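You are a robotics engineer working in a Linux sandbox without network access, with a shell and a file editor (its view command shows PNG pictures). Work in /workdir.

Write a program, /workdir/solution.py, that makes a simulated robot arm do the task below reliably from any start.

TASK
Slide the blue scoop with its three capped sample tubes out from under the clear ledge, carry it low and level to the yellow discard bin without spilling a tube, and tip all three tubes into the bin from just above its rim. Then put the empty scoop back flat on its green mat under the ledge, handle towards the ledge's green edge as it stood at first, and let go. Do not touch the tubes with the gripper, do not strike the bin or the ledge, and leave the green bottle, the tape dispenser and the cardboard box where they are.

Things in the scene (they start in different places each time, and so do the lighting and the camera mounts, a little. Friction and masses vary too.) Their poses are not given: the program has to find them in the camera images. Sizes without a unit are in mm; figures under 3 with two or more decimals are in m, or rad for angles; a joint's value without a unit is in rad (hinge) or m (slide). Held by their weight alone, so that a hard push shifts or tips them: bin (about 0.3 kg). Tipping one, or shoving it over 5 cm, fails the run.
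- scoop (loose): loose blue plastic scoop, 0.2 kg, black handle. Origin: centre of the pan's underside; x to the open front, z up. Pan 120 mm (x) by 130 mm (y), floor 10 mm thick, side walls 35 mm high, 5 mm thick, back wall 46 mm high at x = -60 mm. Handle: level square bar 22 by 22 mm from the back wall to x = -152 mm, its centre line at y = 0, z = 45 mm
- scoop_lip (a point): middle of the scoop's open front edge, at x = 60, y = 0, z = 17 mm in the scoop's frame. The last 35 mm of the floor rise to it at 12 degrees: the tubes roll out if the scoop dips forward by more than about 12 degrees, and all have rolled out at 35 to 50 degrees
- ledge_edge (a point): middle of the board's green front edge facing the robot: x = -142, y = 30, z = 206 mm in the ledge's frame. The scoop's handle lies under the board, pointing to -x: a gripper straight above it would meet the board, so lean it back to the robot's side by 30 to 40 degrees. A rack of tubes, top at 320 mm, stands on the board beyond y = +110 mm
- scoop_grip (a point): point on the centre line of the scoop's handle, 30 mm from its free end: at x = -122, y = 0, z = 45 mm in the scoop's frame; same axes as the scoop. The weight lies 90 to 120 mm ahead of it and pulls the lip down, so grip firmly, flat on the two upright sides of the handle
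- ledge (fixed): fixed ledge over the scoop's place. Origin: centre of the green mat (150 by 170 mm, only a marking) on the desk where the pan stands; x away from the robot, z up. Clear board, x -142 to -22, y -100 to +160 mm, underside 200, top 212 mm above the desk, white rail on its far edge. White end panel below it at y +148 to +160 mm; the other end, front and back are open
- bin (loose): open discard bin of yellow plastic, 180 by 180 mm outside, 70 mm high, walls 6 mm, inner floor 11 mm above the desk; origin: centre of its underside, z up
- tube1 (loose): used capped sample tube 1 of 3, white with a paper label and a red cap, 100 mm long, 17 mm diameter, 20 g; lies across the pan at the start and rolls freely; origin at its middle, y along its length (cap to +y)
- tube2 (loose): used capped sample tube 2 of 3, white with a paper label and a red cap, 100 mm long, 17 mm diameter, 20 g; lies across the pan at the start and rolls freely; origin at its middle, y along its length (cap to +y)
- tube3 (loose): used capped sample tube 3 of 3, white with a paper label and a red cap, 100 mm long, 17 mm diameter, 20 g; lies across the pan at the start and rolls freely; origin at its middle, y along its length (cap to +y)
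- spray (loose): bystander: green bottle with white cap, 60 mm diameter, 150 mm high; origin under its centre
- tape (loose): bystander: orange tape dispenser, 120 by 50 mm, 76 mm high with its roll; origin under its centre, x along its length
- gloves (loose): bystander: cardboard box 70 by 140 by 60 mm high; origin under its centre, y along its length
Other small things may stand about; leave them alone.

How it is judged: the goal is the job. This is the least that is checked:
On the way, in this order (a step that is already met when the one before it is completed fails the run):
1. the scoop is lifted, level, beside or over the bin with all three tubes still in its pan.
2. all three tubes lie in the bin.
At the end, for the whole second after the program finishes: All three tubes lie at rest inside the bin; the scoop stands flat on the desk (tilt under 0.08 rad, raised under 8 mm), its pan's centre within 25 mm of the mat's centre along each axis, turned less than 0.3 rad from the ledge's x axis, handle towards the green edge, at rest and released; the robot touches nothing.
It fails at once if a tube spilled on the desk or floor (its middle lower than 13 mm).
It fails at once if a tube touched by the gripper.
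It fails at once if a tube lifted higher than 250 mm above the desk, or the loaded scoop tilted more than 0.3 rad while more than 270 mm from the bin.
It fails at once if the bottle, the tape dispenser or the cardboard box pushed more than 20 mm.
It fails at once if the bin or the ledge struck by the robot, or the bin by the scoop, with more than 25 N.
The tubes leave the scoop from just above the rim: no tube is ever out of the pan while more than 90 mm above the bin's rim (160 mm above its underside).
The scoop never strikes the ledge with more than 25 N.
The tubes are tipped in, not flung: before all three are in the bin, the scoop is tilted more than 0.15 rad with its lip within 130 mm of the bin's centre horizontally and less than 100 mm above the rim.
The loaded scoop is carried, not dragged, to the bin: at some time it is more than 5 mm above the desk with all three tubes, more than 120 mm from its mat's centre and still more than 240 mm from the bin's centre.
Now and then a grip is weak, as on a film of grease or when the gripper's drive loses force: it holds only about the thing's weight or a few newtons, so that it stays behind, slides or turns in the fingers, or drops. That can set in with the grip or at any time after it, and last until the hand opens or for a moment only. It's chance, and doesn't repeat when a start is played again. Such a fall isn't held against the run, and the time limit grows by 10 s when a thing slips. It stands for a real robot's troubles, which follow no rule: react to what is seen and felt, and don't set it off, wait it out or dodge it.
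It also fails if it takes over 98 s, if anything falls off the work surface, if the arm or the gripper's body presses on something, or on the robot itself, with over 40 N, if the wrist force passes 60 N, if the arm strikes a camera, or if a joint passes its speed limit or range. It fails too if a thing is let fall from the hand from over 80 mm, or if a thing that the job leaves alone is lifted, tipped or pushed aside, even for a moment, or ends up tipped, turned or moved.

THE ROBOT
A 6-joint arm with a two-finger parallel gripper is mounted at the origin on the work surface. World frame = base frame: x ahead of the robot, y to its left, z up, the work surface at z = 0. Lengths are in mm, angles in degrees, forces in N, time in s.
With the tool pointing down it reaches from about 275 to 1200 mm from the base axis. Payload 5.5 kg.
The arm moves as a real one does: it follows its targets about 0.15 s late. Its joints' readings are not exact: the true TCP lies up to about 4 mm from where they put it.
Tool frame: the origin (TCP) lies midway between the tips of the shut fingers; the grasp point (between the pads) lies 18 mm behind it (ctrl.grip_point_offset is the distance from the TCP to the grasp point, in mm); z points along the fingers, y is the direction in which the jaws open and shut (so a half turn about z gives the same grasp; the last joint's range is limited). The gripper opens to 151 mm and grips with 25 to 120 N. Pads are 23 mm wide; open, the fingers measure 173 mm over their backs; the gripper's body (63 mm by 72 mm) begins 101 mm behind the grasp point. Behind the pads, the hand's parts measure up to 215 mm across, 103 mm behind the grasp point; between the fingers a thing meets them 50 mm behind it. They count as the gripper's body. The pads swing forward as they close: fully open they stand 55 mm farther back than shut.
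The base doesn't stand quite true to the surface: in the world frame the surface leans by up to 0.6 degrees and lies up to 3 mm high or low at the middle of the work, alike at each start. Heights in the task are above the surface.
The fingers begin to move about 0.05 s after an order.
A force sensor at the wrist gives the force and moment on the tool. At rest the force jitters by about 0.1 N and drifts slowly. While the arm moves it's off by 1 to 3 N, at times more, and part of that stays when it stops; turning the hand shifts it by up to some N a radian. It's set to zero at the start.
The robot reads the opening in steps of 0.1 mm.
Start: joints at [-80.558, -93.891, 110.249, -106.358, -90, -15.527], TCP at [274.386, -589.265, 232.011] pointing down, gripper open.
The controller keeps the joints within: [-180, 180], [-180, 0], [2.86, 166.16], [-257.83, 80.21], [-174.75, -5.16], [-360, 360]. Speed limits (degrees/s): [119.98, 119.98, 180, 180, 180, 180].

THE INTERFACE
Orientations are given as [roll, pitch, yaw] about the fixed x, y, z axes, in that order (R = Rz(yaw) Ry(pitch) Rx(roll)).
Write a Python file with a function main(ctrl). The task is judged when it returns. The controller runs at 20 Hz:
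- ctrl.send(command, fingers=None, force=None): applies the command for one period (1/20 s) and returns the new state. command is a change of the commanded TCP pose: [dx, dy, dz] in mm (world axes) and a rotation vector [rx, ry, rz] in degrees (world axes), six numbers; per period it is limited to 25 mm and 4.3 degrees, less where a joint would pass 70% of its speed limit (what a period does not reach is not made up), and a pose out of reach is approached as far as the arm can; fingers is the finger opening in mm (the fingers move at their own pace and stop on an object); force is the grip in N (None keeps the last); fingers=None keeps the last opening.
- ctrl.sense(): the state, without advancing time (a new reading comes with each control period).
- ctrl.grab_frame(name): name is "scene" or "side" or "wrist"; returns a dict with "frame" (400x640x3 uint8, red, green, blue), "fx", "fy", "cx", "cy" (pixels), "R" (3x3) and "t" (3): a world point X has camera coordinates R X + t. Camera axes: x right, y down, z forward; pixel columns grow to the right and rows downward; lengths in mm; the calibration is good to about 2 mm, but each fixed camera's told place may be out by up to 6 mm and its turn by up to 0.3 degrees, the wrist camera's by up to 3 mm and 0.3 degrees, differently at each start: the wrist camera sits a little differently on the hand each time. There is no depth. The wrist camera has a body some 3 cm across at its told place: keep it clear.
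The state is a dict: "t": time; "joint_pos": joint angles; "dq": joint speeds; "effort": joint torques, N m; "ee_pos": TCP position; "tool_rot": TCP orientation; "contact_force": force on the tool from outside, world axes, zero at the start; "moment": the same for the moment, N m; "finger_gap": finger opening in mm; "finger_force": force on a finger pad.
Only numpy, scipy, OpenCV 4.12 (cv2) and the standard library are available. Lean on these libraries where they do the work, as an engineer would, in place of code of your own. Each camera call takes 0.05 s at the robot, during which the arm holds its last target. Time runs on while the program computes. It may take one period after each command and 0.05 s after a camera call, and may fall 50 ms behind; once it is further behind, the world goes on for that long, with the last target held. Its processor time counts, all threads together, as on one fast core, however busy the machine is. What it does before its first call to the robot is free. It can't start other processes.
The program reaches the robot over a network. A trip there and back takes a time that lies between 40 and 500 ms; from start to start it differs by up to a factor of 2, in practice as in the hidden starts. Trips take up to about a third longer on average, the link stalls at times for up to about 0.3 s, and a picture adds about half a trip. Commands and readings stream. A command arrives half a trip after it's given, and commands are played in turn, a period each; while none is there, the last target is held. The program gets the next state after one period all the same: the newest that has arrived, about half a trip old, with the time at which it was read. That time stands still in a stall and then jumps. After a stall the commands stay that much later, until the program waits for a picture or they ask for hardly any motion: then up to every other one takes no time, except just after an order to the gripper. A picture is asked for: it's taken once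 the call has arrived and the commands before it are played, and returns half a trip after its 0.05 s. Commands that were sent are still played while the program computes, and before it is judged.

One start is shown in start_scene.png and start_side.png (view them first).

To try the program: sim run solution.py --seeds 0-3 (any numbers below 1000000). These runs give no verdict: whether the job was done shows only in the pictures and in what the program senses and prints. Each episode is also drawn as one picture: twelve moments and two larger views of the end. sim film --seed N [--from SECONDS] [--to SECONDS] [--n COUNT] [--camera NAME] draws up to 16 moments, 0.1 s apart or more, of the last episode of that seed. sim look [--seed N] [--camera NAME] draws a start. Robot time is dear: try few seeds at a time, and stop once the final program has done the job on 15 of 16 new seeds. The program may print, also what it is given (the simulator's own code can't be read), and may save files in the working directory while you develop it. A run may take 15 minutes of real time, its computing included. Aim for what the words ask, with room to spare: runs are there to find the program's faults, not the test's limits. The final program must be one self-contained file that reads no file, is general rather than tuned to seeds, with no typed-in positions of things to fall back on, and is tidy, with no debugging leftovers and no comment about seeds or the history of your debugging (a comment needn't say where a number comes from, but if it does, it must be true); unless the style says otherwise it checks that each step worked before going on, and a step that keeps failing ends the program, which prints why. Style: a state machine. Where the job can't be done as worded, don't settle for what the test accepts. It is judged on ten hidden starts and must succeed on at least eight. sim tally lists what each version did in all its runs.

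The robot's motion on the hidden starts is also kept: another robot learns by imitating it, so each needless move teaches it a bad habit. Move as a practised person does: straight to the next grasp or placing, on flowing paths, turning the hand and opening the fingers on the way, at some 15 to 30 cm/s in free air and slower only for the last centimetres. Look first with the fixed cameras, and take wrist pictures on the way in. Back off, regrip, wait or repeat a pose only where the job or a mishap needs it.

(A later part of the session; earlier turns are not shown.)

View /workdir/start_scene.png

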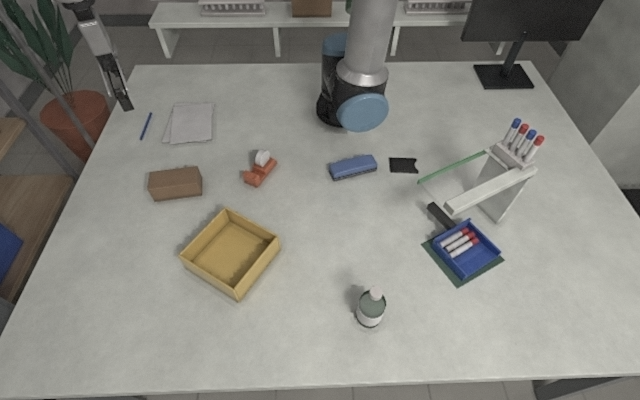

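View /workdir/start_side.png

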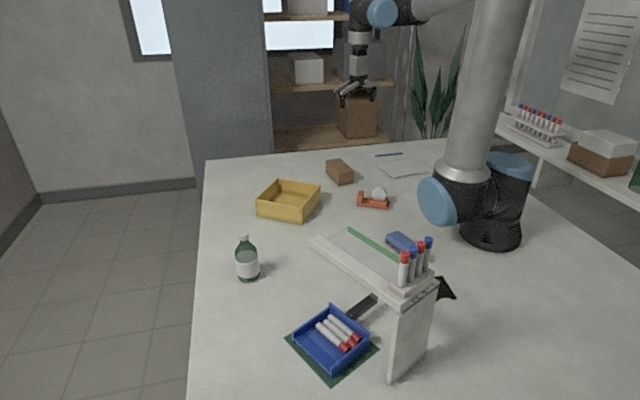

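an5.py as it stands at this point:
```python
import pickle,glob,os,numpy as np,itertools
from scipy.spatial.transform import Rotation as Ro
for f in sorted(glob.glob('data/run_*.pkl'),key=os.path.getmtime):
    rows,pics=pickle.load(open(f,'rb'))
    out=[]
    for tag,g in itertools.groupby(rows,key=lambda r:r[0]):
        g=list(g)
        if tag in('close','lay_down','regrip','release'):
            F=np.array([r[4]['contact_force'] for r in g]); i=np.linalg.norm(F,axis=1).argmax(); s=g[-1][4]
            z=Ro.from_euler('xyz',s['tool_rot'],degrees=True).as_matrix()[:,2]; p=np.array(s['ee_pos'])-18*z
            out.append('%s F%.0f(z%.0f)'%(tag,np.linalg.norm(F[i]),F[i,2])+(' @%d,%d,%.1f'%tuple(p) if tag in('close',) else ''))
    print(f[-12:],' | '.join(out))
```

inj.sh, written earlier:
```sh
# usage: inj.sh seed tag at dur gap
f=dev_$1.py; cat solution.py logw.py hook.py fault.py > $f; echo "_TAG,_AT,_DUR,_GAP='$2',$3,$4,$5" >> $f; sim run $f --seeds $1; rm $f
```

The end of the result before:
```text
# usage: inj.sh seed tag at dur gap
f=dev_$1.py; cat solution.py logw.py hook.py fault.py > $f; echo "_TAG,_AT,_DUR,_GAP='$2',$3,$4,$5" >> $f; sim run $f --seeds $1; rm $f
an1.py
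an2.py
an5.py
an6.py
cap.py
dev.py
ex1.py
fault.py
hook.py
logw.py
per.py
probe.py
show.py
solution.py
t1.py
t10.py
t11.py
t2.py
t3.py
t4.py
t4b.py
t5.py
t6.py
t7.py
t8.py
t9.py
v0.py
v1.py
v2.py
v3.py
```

```bash
cd /workdir && cat fault.py
```

```text

class _Fault:
    """test harness: slackens the fingers to imitate a weak grip; readings look as with grease"""
    def __init__(s,c): s.__dict__.update(c=c,phase=0,n=0,want=(None,None))
    def __getattr__(s,k): return getattr(s.c,k)
    def __setattr__(s,k,v): setattr(s.c,k,v) if k in('tag','since','job') else s.__dict__.__setitem__(k,v)
    def fake(s,r):
        if s.phase==1 or (s.phase==2 and s.n<10):
            r=dict(r)
            if _GAP<23: r['finger_force']=120.;r['finger_gap']=18.
        return r
    def sense(s): return s.fake(s.c.sense())
    def send(s,cmd,fingers=None,force=None):
        c=s.c; s.n+=1
        if s.phase==0 and c.tag==_TAG and len(c.rows)-c.since>=_AT: s.phase=1; s.n=0; fingers=_GAP; print('  FAULT on',c.sense()['t'])
        elif s.phase==1 and fingers is not None and fingers>30: s.phase=3
        elif s.phase==1 and s.n>=_DUR: s.phase=2; s.n=0; fingers=0
        return s.fake(c.send(cmd,fingers=fingers,force=force))
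def _wrap(c): return _Fault(c)
```

```bash
cd /workdir && bash inj.sh 105 carry 20 5 21.9; python3 an5.py | tail -1
```

```text
seed 105: ran (25.58 s, 0.25 s of it while the program computed)
  peaks (forces smoothed over 0.04 s; joint_speed as a share of its limit): {'wrist_N': 10.73, 'joint_speed': 0.5}
  printed:
    0.0 survey droop 0.0 m 0.200
        fit [485.5 275.6  45.   16.7   0. ] d [ 5.  -9.8  0.   0.3  0. ] m 0.40
    0.5 reach droop 0.0 m 0.200
    4.6 look droop 0.0 m 0.200
        fit [495.  279.2  36.2  17.1   0. ] d [ 9.5  3.6 -8.8  0.4  0. ] m 1.01
    4.9 enter droop 0.0 m 0.200
    5.9 close droop 0.0 m 0.200
    6.4 carry droop 0.0 m 0.200
        fit [494.2 278.9  40.   17.9   0.3] d [-0.4  0.7  0.1  1.   0.3] m 0.29
    CARRY: the scoop slipped in the fingers.
    7.2 lay_down droop 0.3 m 0.200
    7.5 regrip droop 0.3 m 0.200
    8.2 close droop 0.3 m 0.200
    8.7 carry droop 0.0 m 0.200
      FAULT on 9.7
        fit [495.   81.3  41.4 -15.9   1.2] d [-0.6 -0.4  0.3  1.8  1.3] m 0.51
    CARRY: the scoop slipped in the fingers.
    11.5 lay_down droop 1.3 m 0.207
    11.7 regrip droop 1.3 m 0.207
    12.5 close droop 1.3 m 0.207
    13.2 carry droop 0.0 m 0.207
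    15.3 tip droop 0.0 m 0.208
        fit [ 559.6 -195.   235.5  -56.3   52.7] d [1.7 0.8 1.2 0.3 2.6] m 0.29
    18.0 return droop 2.6 m 0.208
    21.6 release droop 1.0 m 0.208
    23.2 look droop 1.0 m 0.208
        fit [489.8 292.   37.1  16.4   0. ] d [0.1 2.2 0.9 0.  0. ] m 1.00
    The scoop is back on its mat, and the tubes are in the bin.
    ledge [606.8 324.2  16.4] desk -8.8 lean 38 off [ 0.7  2.1 -7.9]
    scoop off true mat: x -0.3 y 4.3 (mat width 174)
    bin moved [ 0.  -0.3] caps 2
    LOG data/run_409768425_111289.pkl
seed 105 drawn, picture: /workdir/pics/film_52_105.png
1 run
5_111289.pkl close F8(z6) @495,279,36.6 | lay_down F5(z-3) | regrip F5(z-3) | close F7(z6) @494,278,36.5 | lay_down F9(z8) | regrip F10(z9) | close F8(z5) @494,81,36.5 | release F13(z12)
```

```bash
cd /workdir && sim run solution.py --seeds 110-115
```

```bash
cd /workdir && cat > mont.py <<'E'
import cv2,sys,glob,os,numpy as np
rows=[]
for s in sys.argv[1:]:
    f=max(glob.glob('pics/film_*_%s.png'%s),key=os.path.getmtime); im=cv2.imread(f)
    R=lambda a,w:cv2.resize(a,(w,250),interpolation=cv2.INTER_CUBIC)
    r=np.hstack([R(im[60:210,40:290],360),R(im[510:660,940:1190],360),R(im[550:630,975:1065],280),R(im[850:1125,780:1090],280),R(im[830:1010,170:470],320)])
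    cv2.putText(r,s,(5,22),0,.8,(0,0,255),2); rows.append(r)
cv2.imwrite('m.png',np.vstack(rows))
E
python3 mont.py 104 106 107 108 109; cp m.png m_old.png; python3 mont.py 110 111 112 113 114 115
```

```text
seed 110: ran (18.13 s, 0.2 s of it while the program computed)
  peaks (forces smoothed over 0.04 s; joint_speed as a share of its limit): {'wrist_N': 9.8, 'joint_speed': 0.52}
  printed:
    The scoop is back on its mat, and the tubes are in the bin.
seed 111: ran (19.17 s, 0.39 s of it while the program computed)
  peaks (forces smoothed over 0.04 s; joint_speed as a share of its limit): {'wrist_N': 7.91, 'joint_speed': 0.5}
  printed:
    The scoop is back on its mat, and the tubes are in the bin.
seed 112: ran (18.61 s, 0.26 s of it while the program computed)
  peaks (forces smoothed over 0.04 s; joint_speed as a share of its limit): {'wrist_N': 5.54, 'joint_speed': 0.5}
  printed:
    The scoop is back on its mat, and the tubes are in the bin.
seed 113: ran (20.71 s, 0.4 s of it while the program computed)
  peaks (forces smoothed over 0.04 s; joint_speed as a share of its limit): {'wrist_N': 8.74, 'joint_speed': 0.46}
  printed:
    CARRY: the scoop slipped in the fingers.
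    The scoop is back on its mat, and the tubes are in the bin.
seed 114: ran (17.51 s, 0.31 s of it while the program computed)
  peaks (forces smoothed over 0.04 s; joint_speed as a share of its limit): {'wrist_N': 6.72, 'joint_speed': 0.45}
  printed:
    The scoop is back on its mat, and the tubes are in the bin.
seed 115: ran (18.47 s, 0.2 s of it while the program computed)
  peaks (forces smoothed over 0.04 s; joint_speed as a share of its limit): {'wrist_N': 6.36, 'joint_speed': 0.48}
  printed:
    The scoop is back on its mat, and the tubes are in the bin.
seed 110 drawn, picture: /workdir/pics/film_58_110.png
seed 111 drawn, picture: /workdir/pics/film_58_111.png
seed 112 drawn, picture: /workdir/pics/film_58_112.png
seed 113 drawn, picture: /workdir/pics/film_58_113.png
seed 114 drawn, picture: /workdir/pics/film_58_114.png
seed 115 drawn, picture: /workdir/pics/film_58_115.png
6 run
```

View /workdir/m.png

View /workdir/m_old.png

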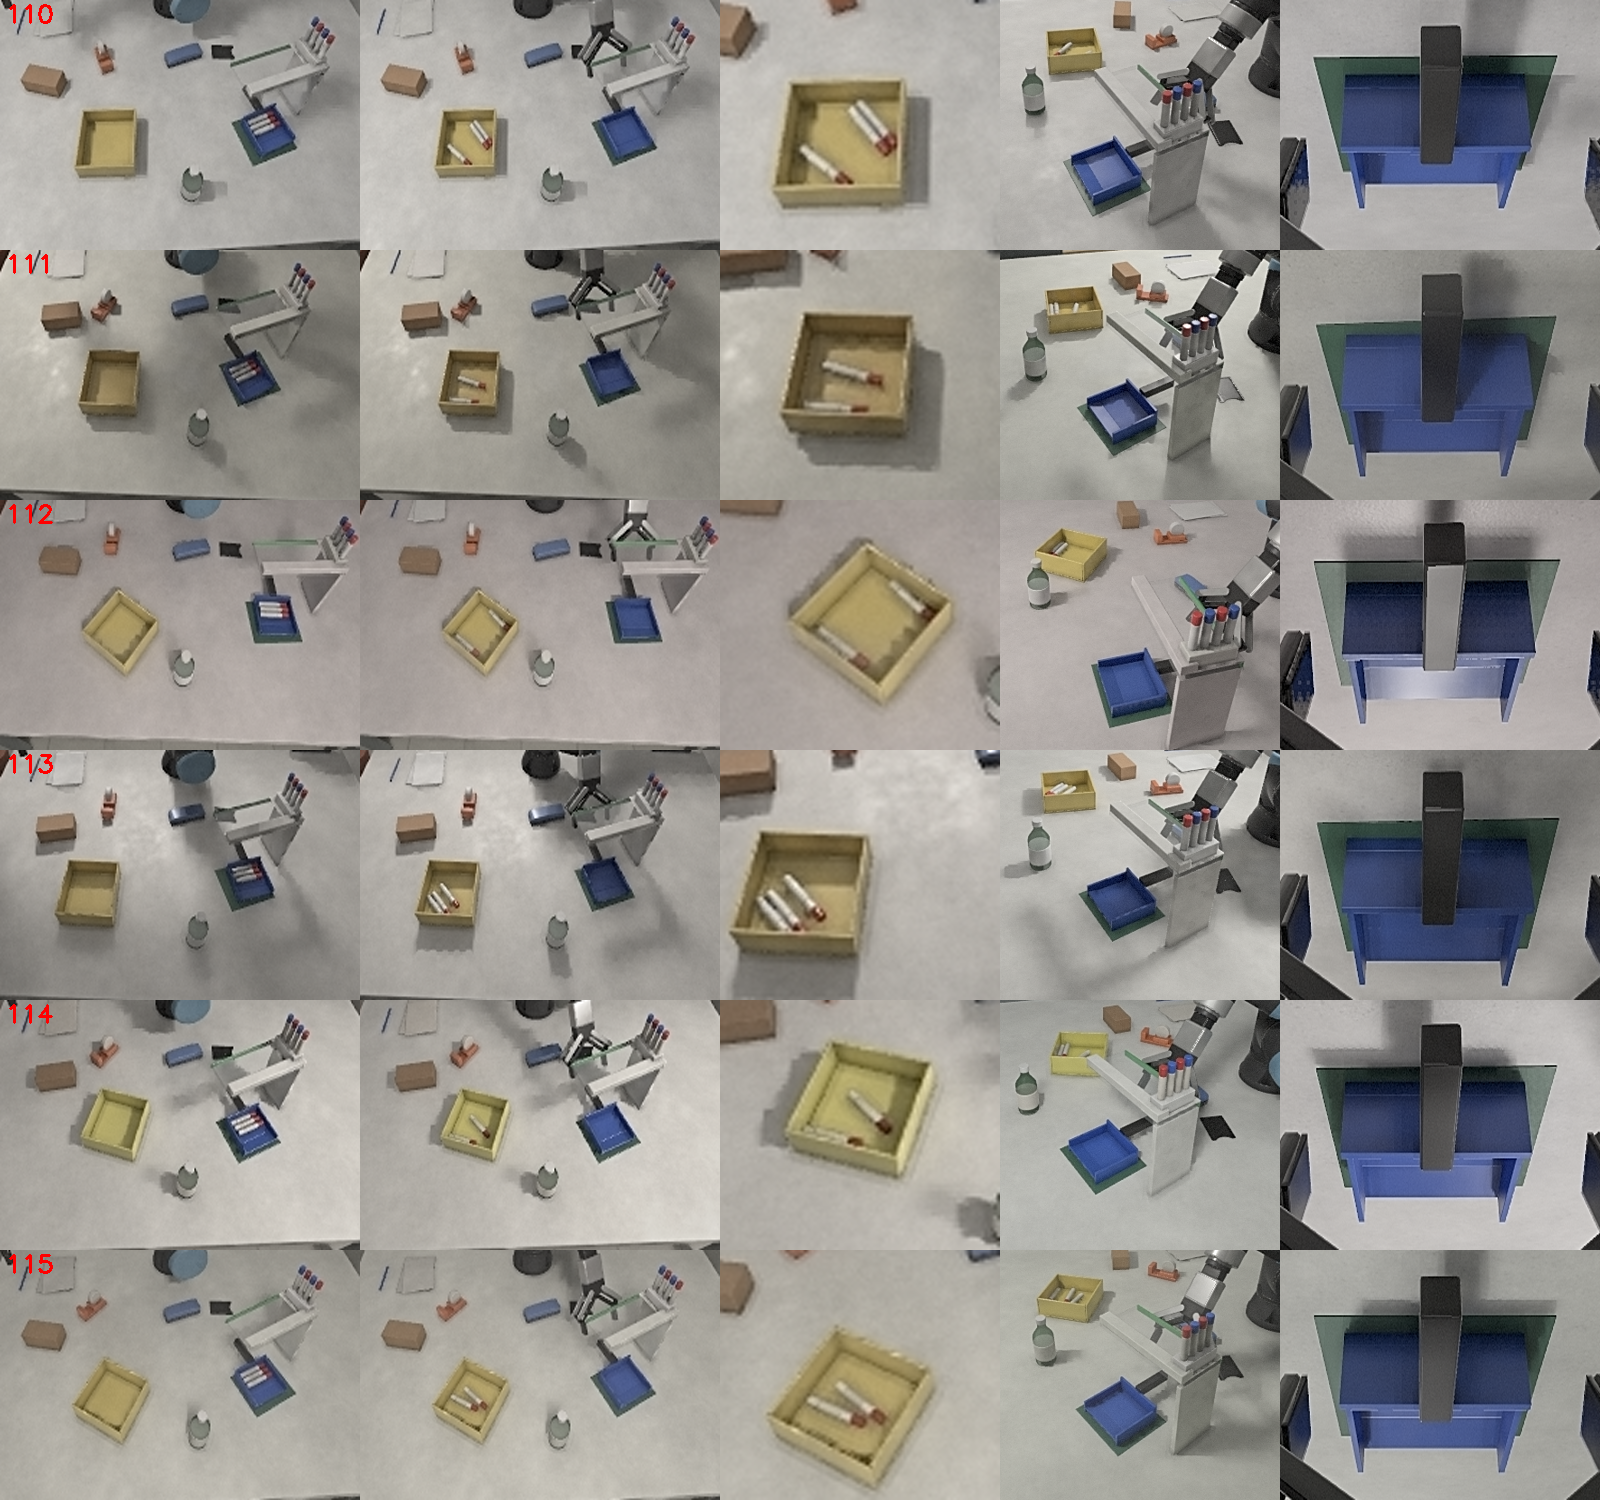

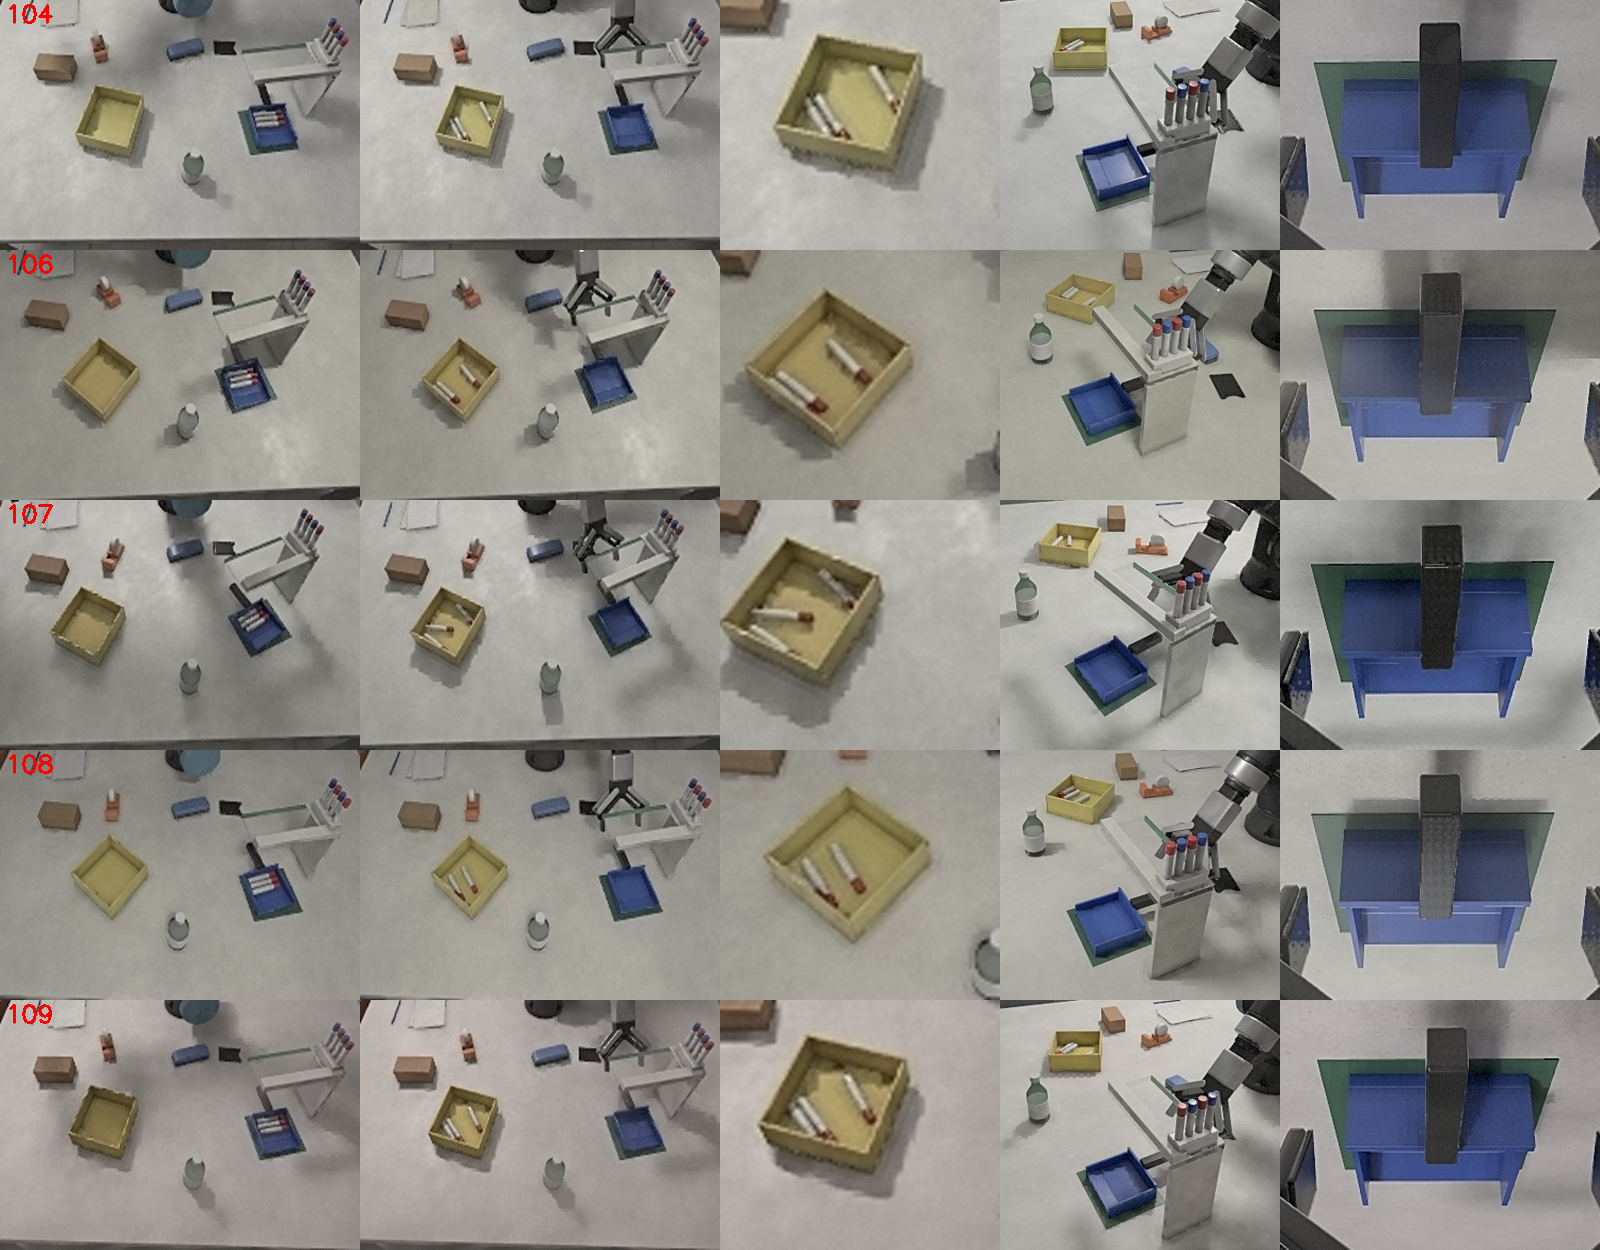

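```bash
cd /workdir && sim run solution.py --seeds 116-120
```

```text
seed 116: ran (19.07 s, 0.19 s of it while the program computed)
  peaks (forces smoothed over 0.04 s; joint_speed as a share of its limit): {'wrist_N': 7.65, 'joint_speed': 0.46}
  printed:
    The scoop is back on its mat, and the tubes are in the bin.
seed 117: ran (18.23 s, 0.18 s of it while the program computed)
  peaks (forces smoothed over 0.04 s; joint_speed as a share of its limit): {'wrist_N': 7.79, 'joint_speed': 0.46}
  printed:
    The scoop is back on its mat, and the tubes are in the bin.
seed 118: ran (18.43 s, 0.16 s of it while the program computed)
  peaks (forces smoothed over 0.04 s; joint_speed as a share of its limit): {'wrist_N': 10.83, 'joint_speed': 0.51}
  printed:
    The scoop is back on its mat, and the tubes are in the bin.
seed 119: ran (20.12 s, 0.22 s of it while the program computed)
  peaks (forces smoothed over 0.04 s; joint_speed as a share of its limit): {'wrist_N': 6.01, 'joint_speed': 0.51}
  printed:
    The scoop is back on its mat, and the tubes are in the bin.
seed 120: ran (18.25 s, 0.28 s of it while the program computed)
  peaks (forces smoothed over 0.04 s; joint_speed as a share of its limit): {'wrist_N': 6.28, 'joint_speed': 0.43}
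  printed:
    The scoop is back on its mat, and the tubes are in the bin.
seed 116 drawn, picture: /workdir/pics/film_63_116.png
seed 117 drawn, picture: /workdir/pics/film_63_117.png
seed 118 drawn, picture: /workdir/pics/film_63_118.png
seed 119 drawn, picture: /workdir/pics/film_63_119.png
seed 120 drawn, picture: /workdir/pics/film_63_120.png
5 run
```

```bash
cd /workdir && sim run solution.py --seeds 121-125; sim tally | tail -5
python3 mont.py 116 117 118 119 120; cp m.png m1.png; python3 mont.py 121 122 123 124 125; cp m.png m2.png
cat > mont2.py <<'E'
import cv2,sys,glob,os,numpy as np
T=[]
for s in sys.argv[1:]:
    f=max(glob.glob('pics/film_*_%s.png'%s),key=os.path.getmtime); im=cv2.imread(f)
    def z(a,h):
        b=a.astype(int); m=(np.minimum(b[...,2],b[...,1])-b[...,0]>35)&(b[...,2]-b[...,1]<30)
        n,l,st,c=cv2.connectedComponentsWithStats(m.astype(np.uint8)); x,y=c[1+st[1:,4].argmax()]
        return cv2.resize(cv2.getRectSubPix(a,(2*h,2*h),(x,y)),(200,200),interpolation=cv2.INTER_CUBIC)
    r=np.hstack([z(im[540:650,960:1080],28),z(im[860:980,800:940],40)]); cv2.putText(r,s,(5,18),0,.6,(0,0,255),2); T.append(r)
while len(T)%4: T.append(0*T[0])
cv2.imwrite('m.png',np.vstack([np.hstack(T[i:i+4]) for i in range(0,len(T),4)]))
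E
python3 mont2.py $(seq 110 125) 104 106 107 108
```

```text
seed 121: ran (18.01 s, 0.22 s of it while the program computed)
  peaks (forces smoothed over 0.04 s; joint_speed as a share of its limit): {'wrist_N': 5.58, 'joint_speed': 0.46}
  printed:
    The scoop is back on its mat, and the tubes are in the bin.
seed 122: ran (18.71 s, 0.22 s of it while the program computed)
  peaks (forces smoothed over 0.04 s; joint_speed as a share of its limit): {'wrist_N': 5.29, 'joint_speed': 0.51}
  printed:
    The scoop is back on its mat, and the tubes are in the bin.
seed 123: ran (18.17 s, 0.31 s of it while the program computed)
  peaks (forces smoothed over 0.04 s; joint_speed as a share of its limit): {'wrist_N': 6.52, 'joint_speed': 0.49}
  printed:
    The scoop is back on its mat, and the tubes are in the bin.
seed 124: ran (19.06 s, 0.23 s of it while the program computed)
  peaks (forces smoothed over 0.04 s; joint_speed as a share of its limit): {'wrist_N': 7.43, 'joint_speed': 0.52}
  printed:
    The scoop is back on its mat, and the tubes are in the bin.
seed 125: ran (19.2 s, 0.17 s of it while the program computed)
  peaks (forces smoothed over 0.04 s; joint_speed as a share of its limit): {'wrist_N': 9.0, 'joint_speed': 0.5}
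  printed:
    The scoop is back on its mat, and the tubes are in the bin.
seed 121 drawn, picture: /workdir/pics/film_68_121.png
seed 122 drawn, picture: /workdir/pics/film_68_122.png
seed 123 drawn, picture: /workdir/pics/film_68_123.png
seed 124 drawn, picture: /workdir/pics/film_68_124.png
seed 125 drawn, picture: /workdir/pics/film_68_125.png
5 run
version 17, dev_20.py: 1 runs, on seeds 20; peak wrist force 6 N, highest fall 53 mm, largest shift of a thing to be left alone 0 mm
version 18, solution.py: 10 runs, on seeds 100-109; peak wrist force 32 N, highest fall 70 mm, largest shift of a thing to be left alone 0 mm
version 19, dev.py: 1 runs, on seeds 3; peak wrist force 7 N, highest fall 0 mm, largest shift of a thing to be left alone 0 mm
version 20, dev_105.py: 1 runs, on seeds 105; peak wrist force 11 N, highest fall 55 mm, largest shift of a thing to be left alone 0 mm
version 21, solution.py as it stands: 16 runs, on seeds 110-125; peak wrist force 11 N, highest fall 70 mm, largest shift of a thing to be left alone 0 mm
Traceback (most recent call last):
  File "/workdir/mont2.py", line 9, in <module>
    r=np.hstack([z(im[540:650,960:1080],28),z(im[860:980,800:940],40)]); cv2.putText(r,s,(5,18),0,.6,(0,0,255),2); T.append(r)
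                 ~^^^^^^^^^^^^^^^^^^^^^^^^^
  File "/workdir/mont2.py", line 7, in z
    n,l,st,c=cv2.connectedComponentsWithStats(m.astype(np.uint8)); x,y=c[1+st[1:,4].argmax()]
                                                                           ~~~~~~~~~~~~~~~^^
ValueError: attempt to get argmax of an empty sequence
```

```bash
cd /workdir && sed -i 's/>35)&(b\[...,2\]-b\[...,1\]<30)/>22)\&(b[...,2]-b[...,1]<32)/' mont2.py && python3 mont2.py $(seq 110 125) 104 106 107 108
```

View /workdir/m1.png

View /workdir/m2.png

View /workdir/m.png

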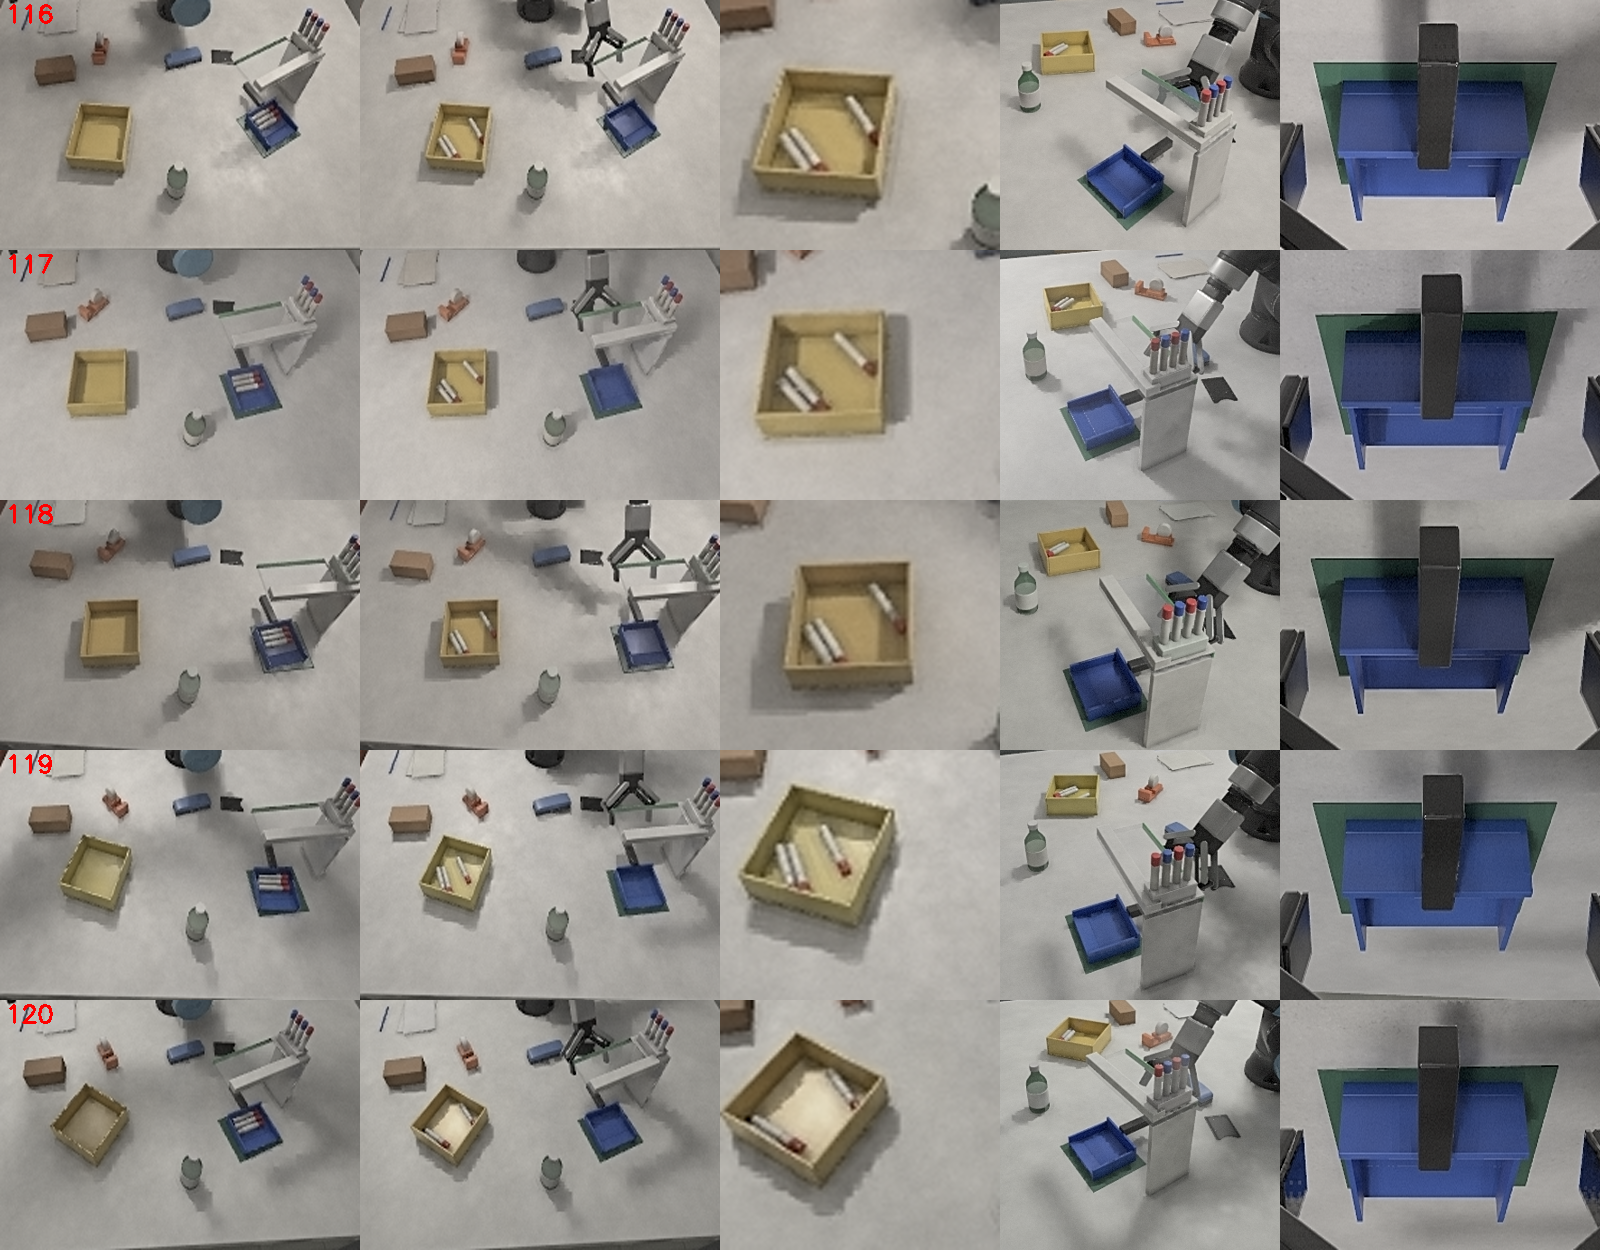

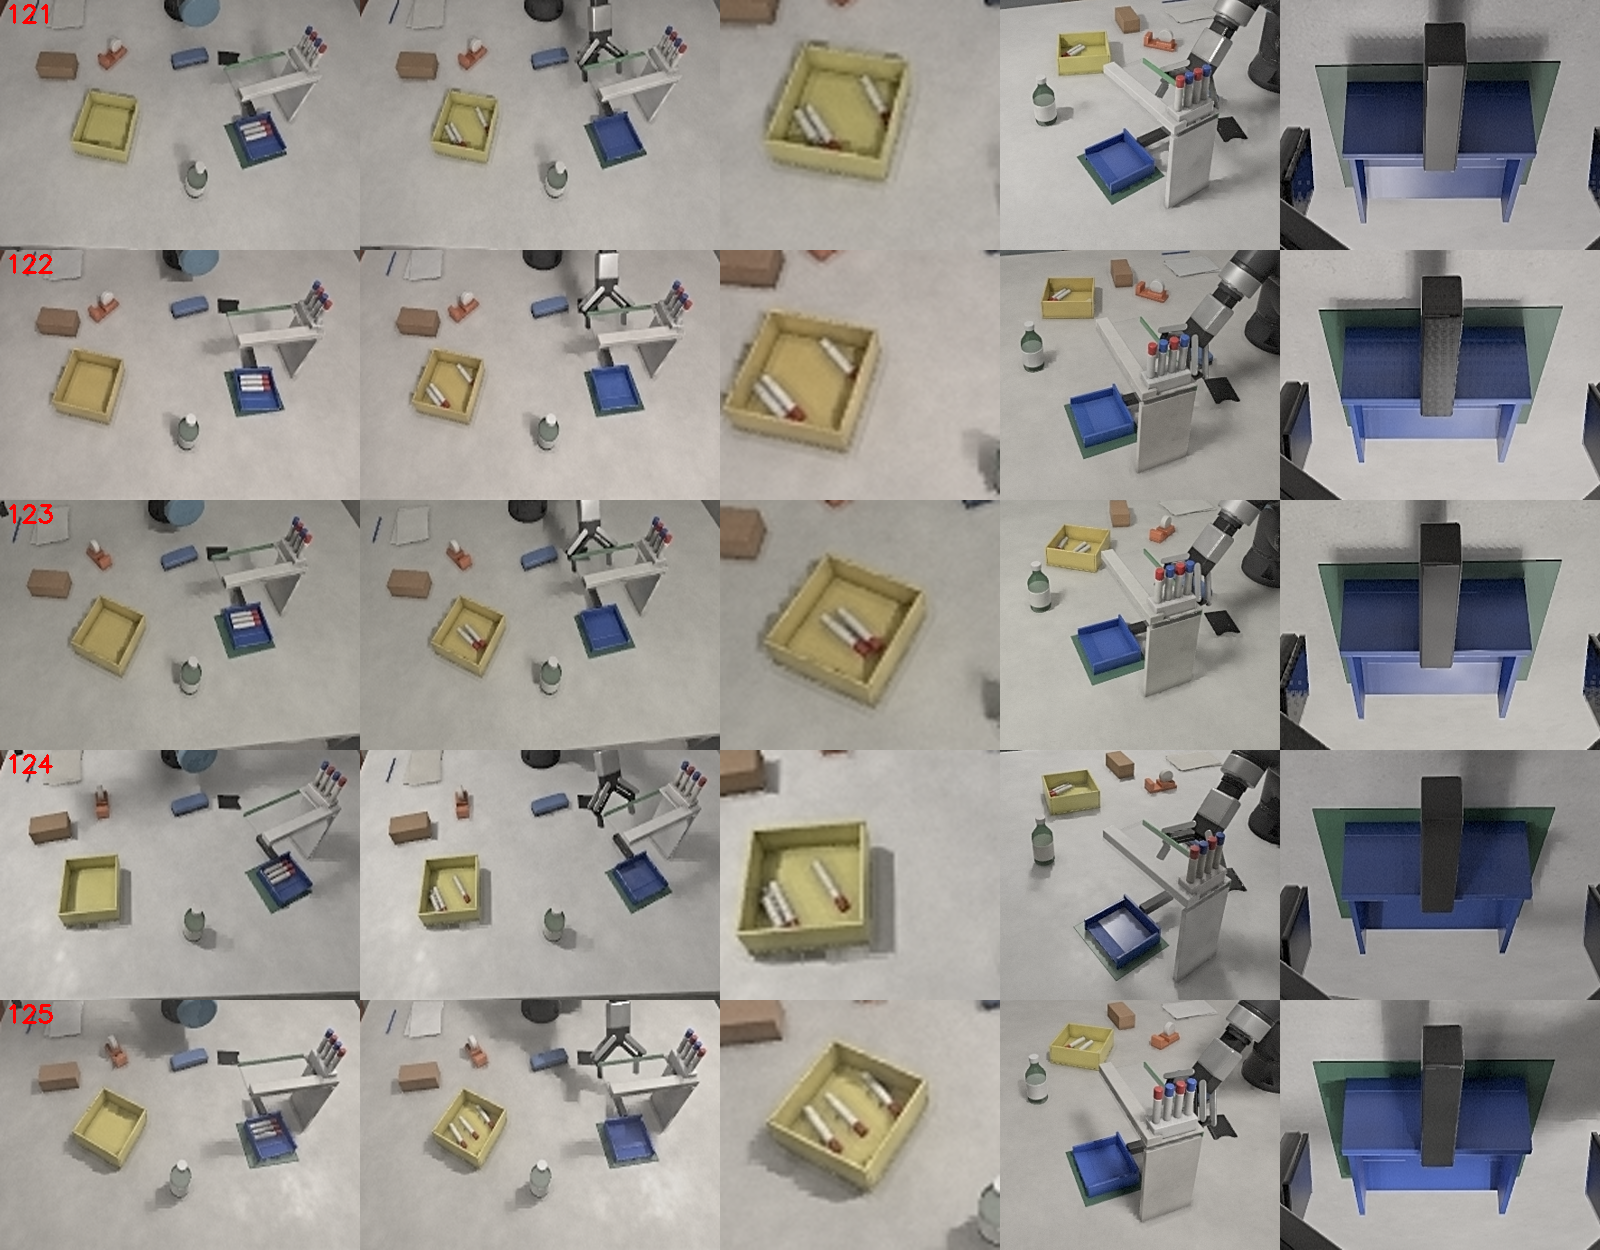

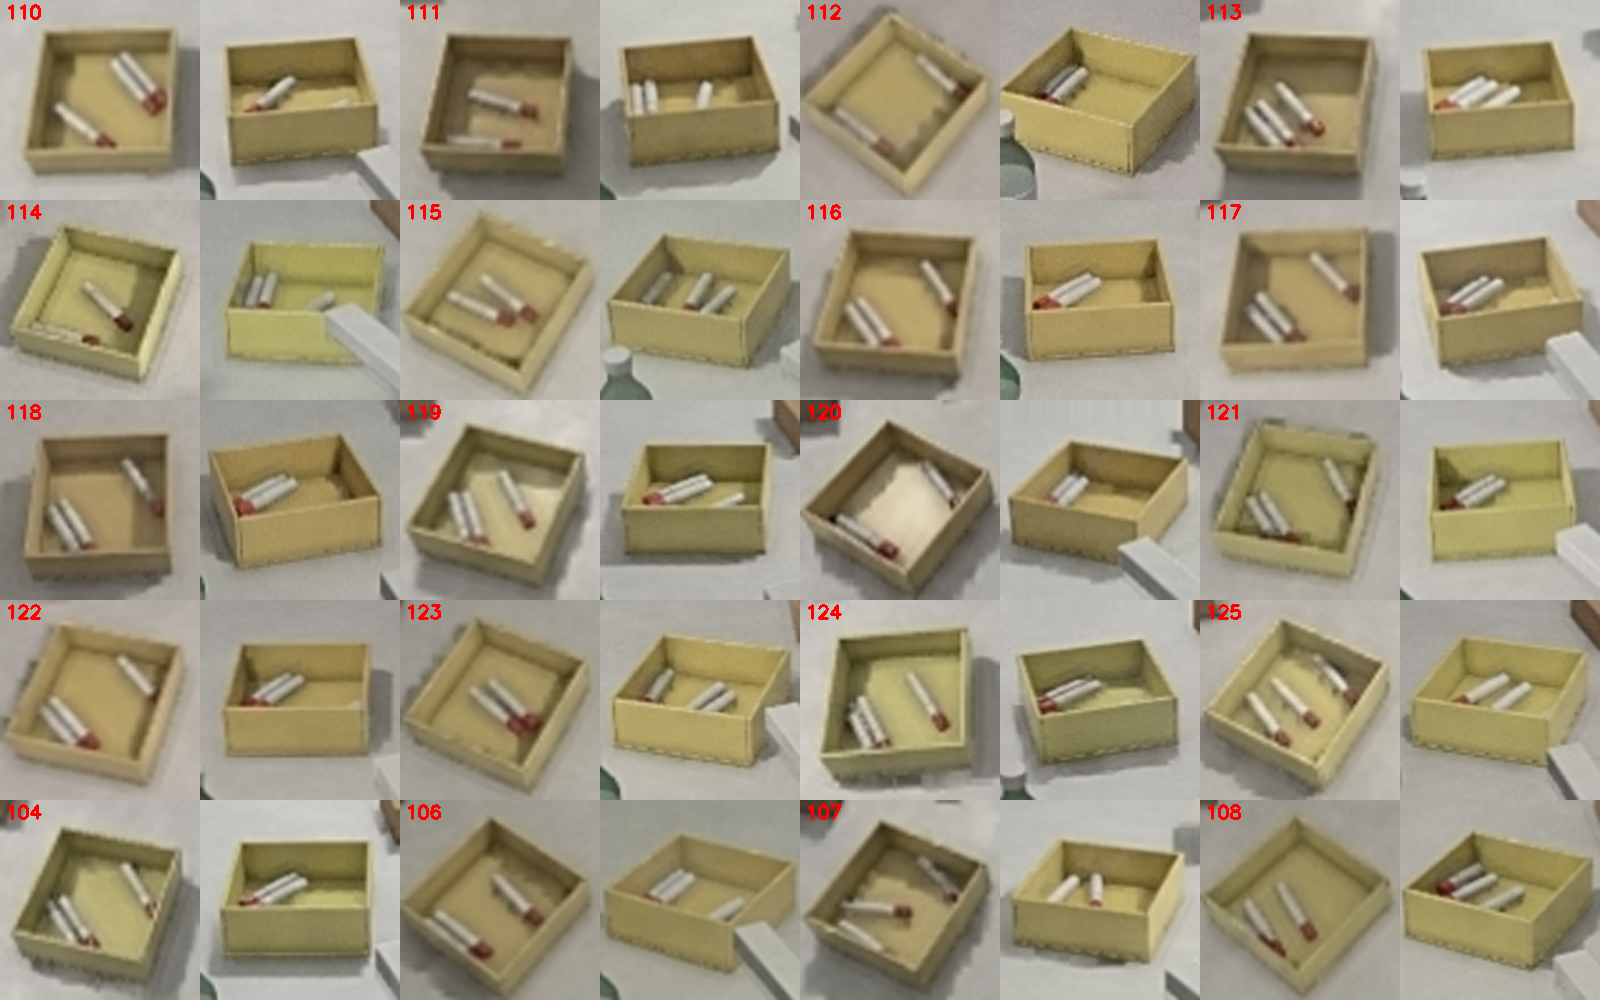

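```bash
cd /workdir && python3 - <<'E'
import cv2,glob,os,numpy as np
T=[]
for s in range(110,126):
    im=cv2.imread(max(glob.glob('pics/film_*_%d.png'%s),key=os.path.getmtime))
    r=np.hstack([cv2.resize(im[555:630,x+70:x+160],(200,166),interpolation=cv2.INTER_CUBIC) for x in(600,900)])
    cv2.putText(r,str(s),(5,18),0,.6,(0,0,255),2); T.append(r)
cv2.imwrite('m.png',np.vstack([np.hstack(T[i:i+4]) for i in range(0,16,4)]))
E
awk 'length>120' solution.py | wc -l; grep -n -i -E "seed|debug|todo|open\(|pickle" solution.py; grep -n -E "^(import|from)|print\(" solution.py; sim tally | tail -1
```

View /workdir/m.png

```text
0
9:import itertools
10:from collections import Counter, deque
11:from enum import Enum, auto
13:import cv2
14:import numpy as np
15:from scipy.interpolate import BSpline
16:from scipy.optimize import differential_evolution, least_squares
17:from scipy.spatial.transform import Rotation
748:                    print(f"Giving up: {state.name} failed {failures[state]} times, last because {failure}.")
750:                print(f"{state.name}: {failure}.")
753:                print("Giving up: the scoop slipped beside the bin and spilled tubes on the desk.")
756:        print(f"The scoop is back on its mat, {outcome}.")
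version 21, solution.py as it stands: 16 runs, on seeds 110-125; peak wrist force 11 N, highest fall 70 mm, largest shift of a thing to be left alone 0 mm
```

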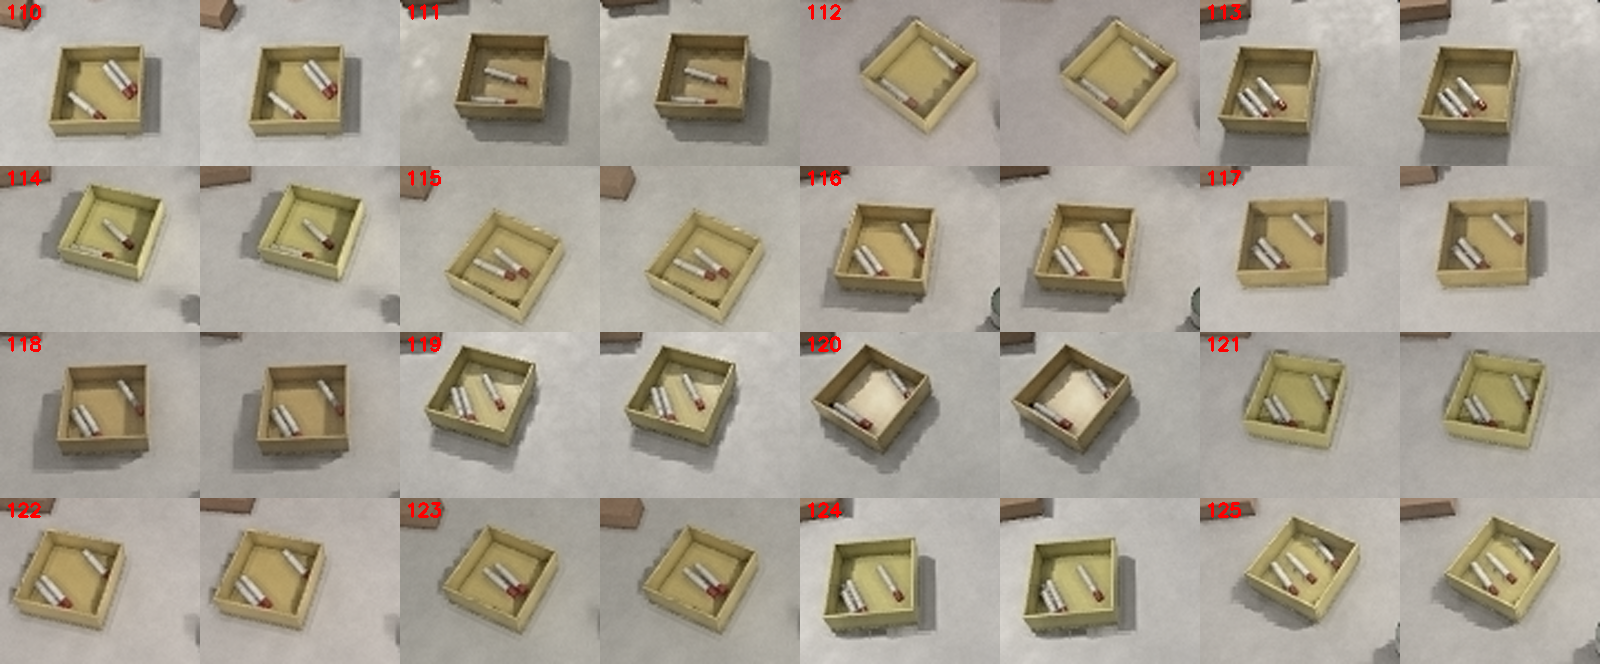

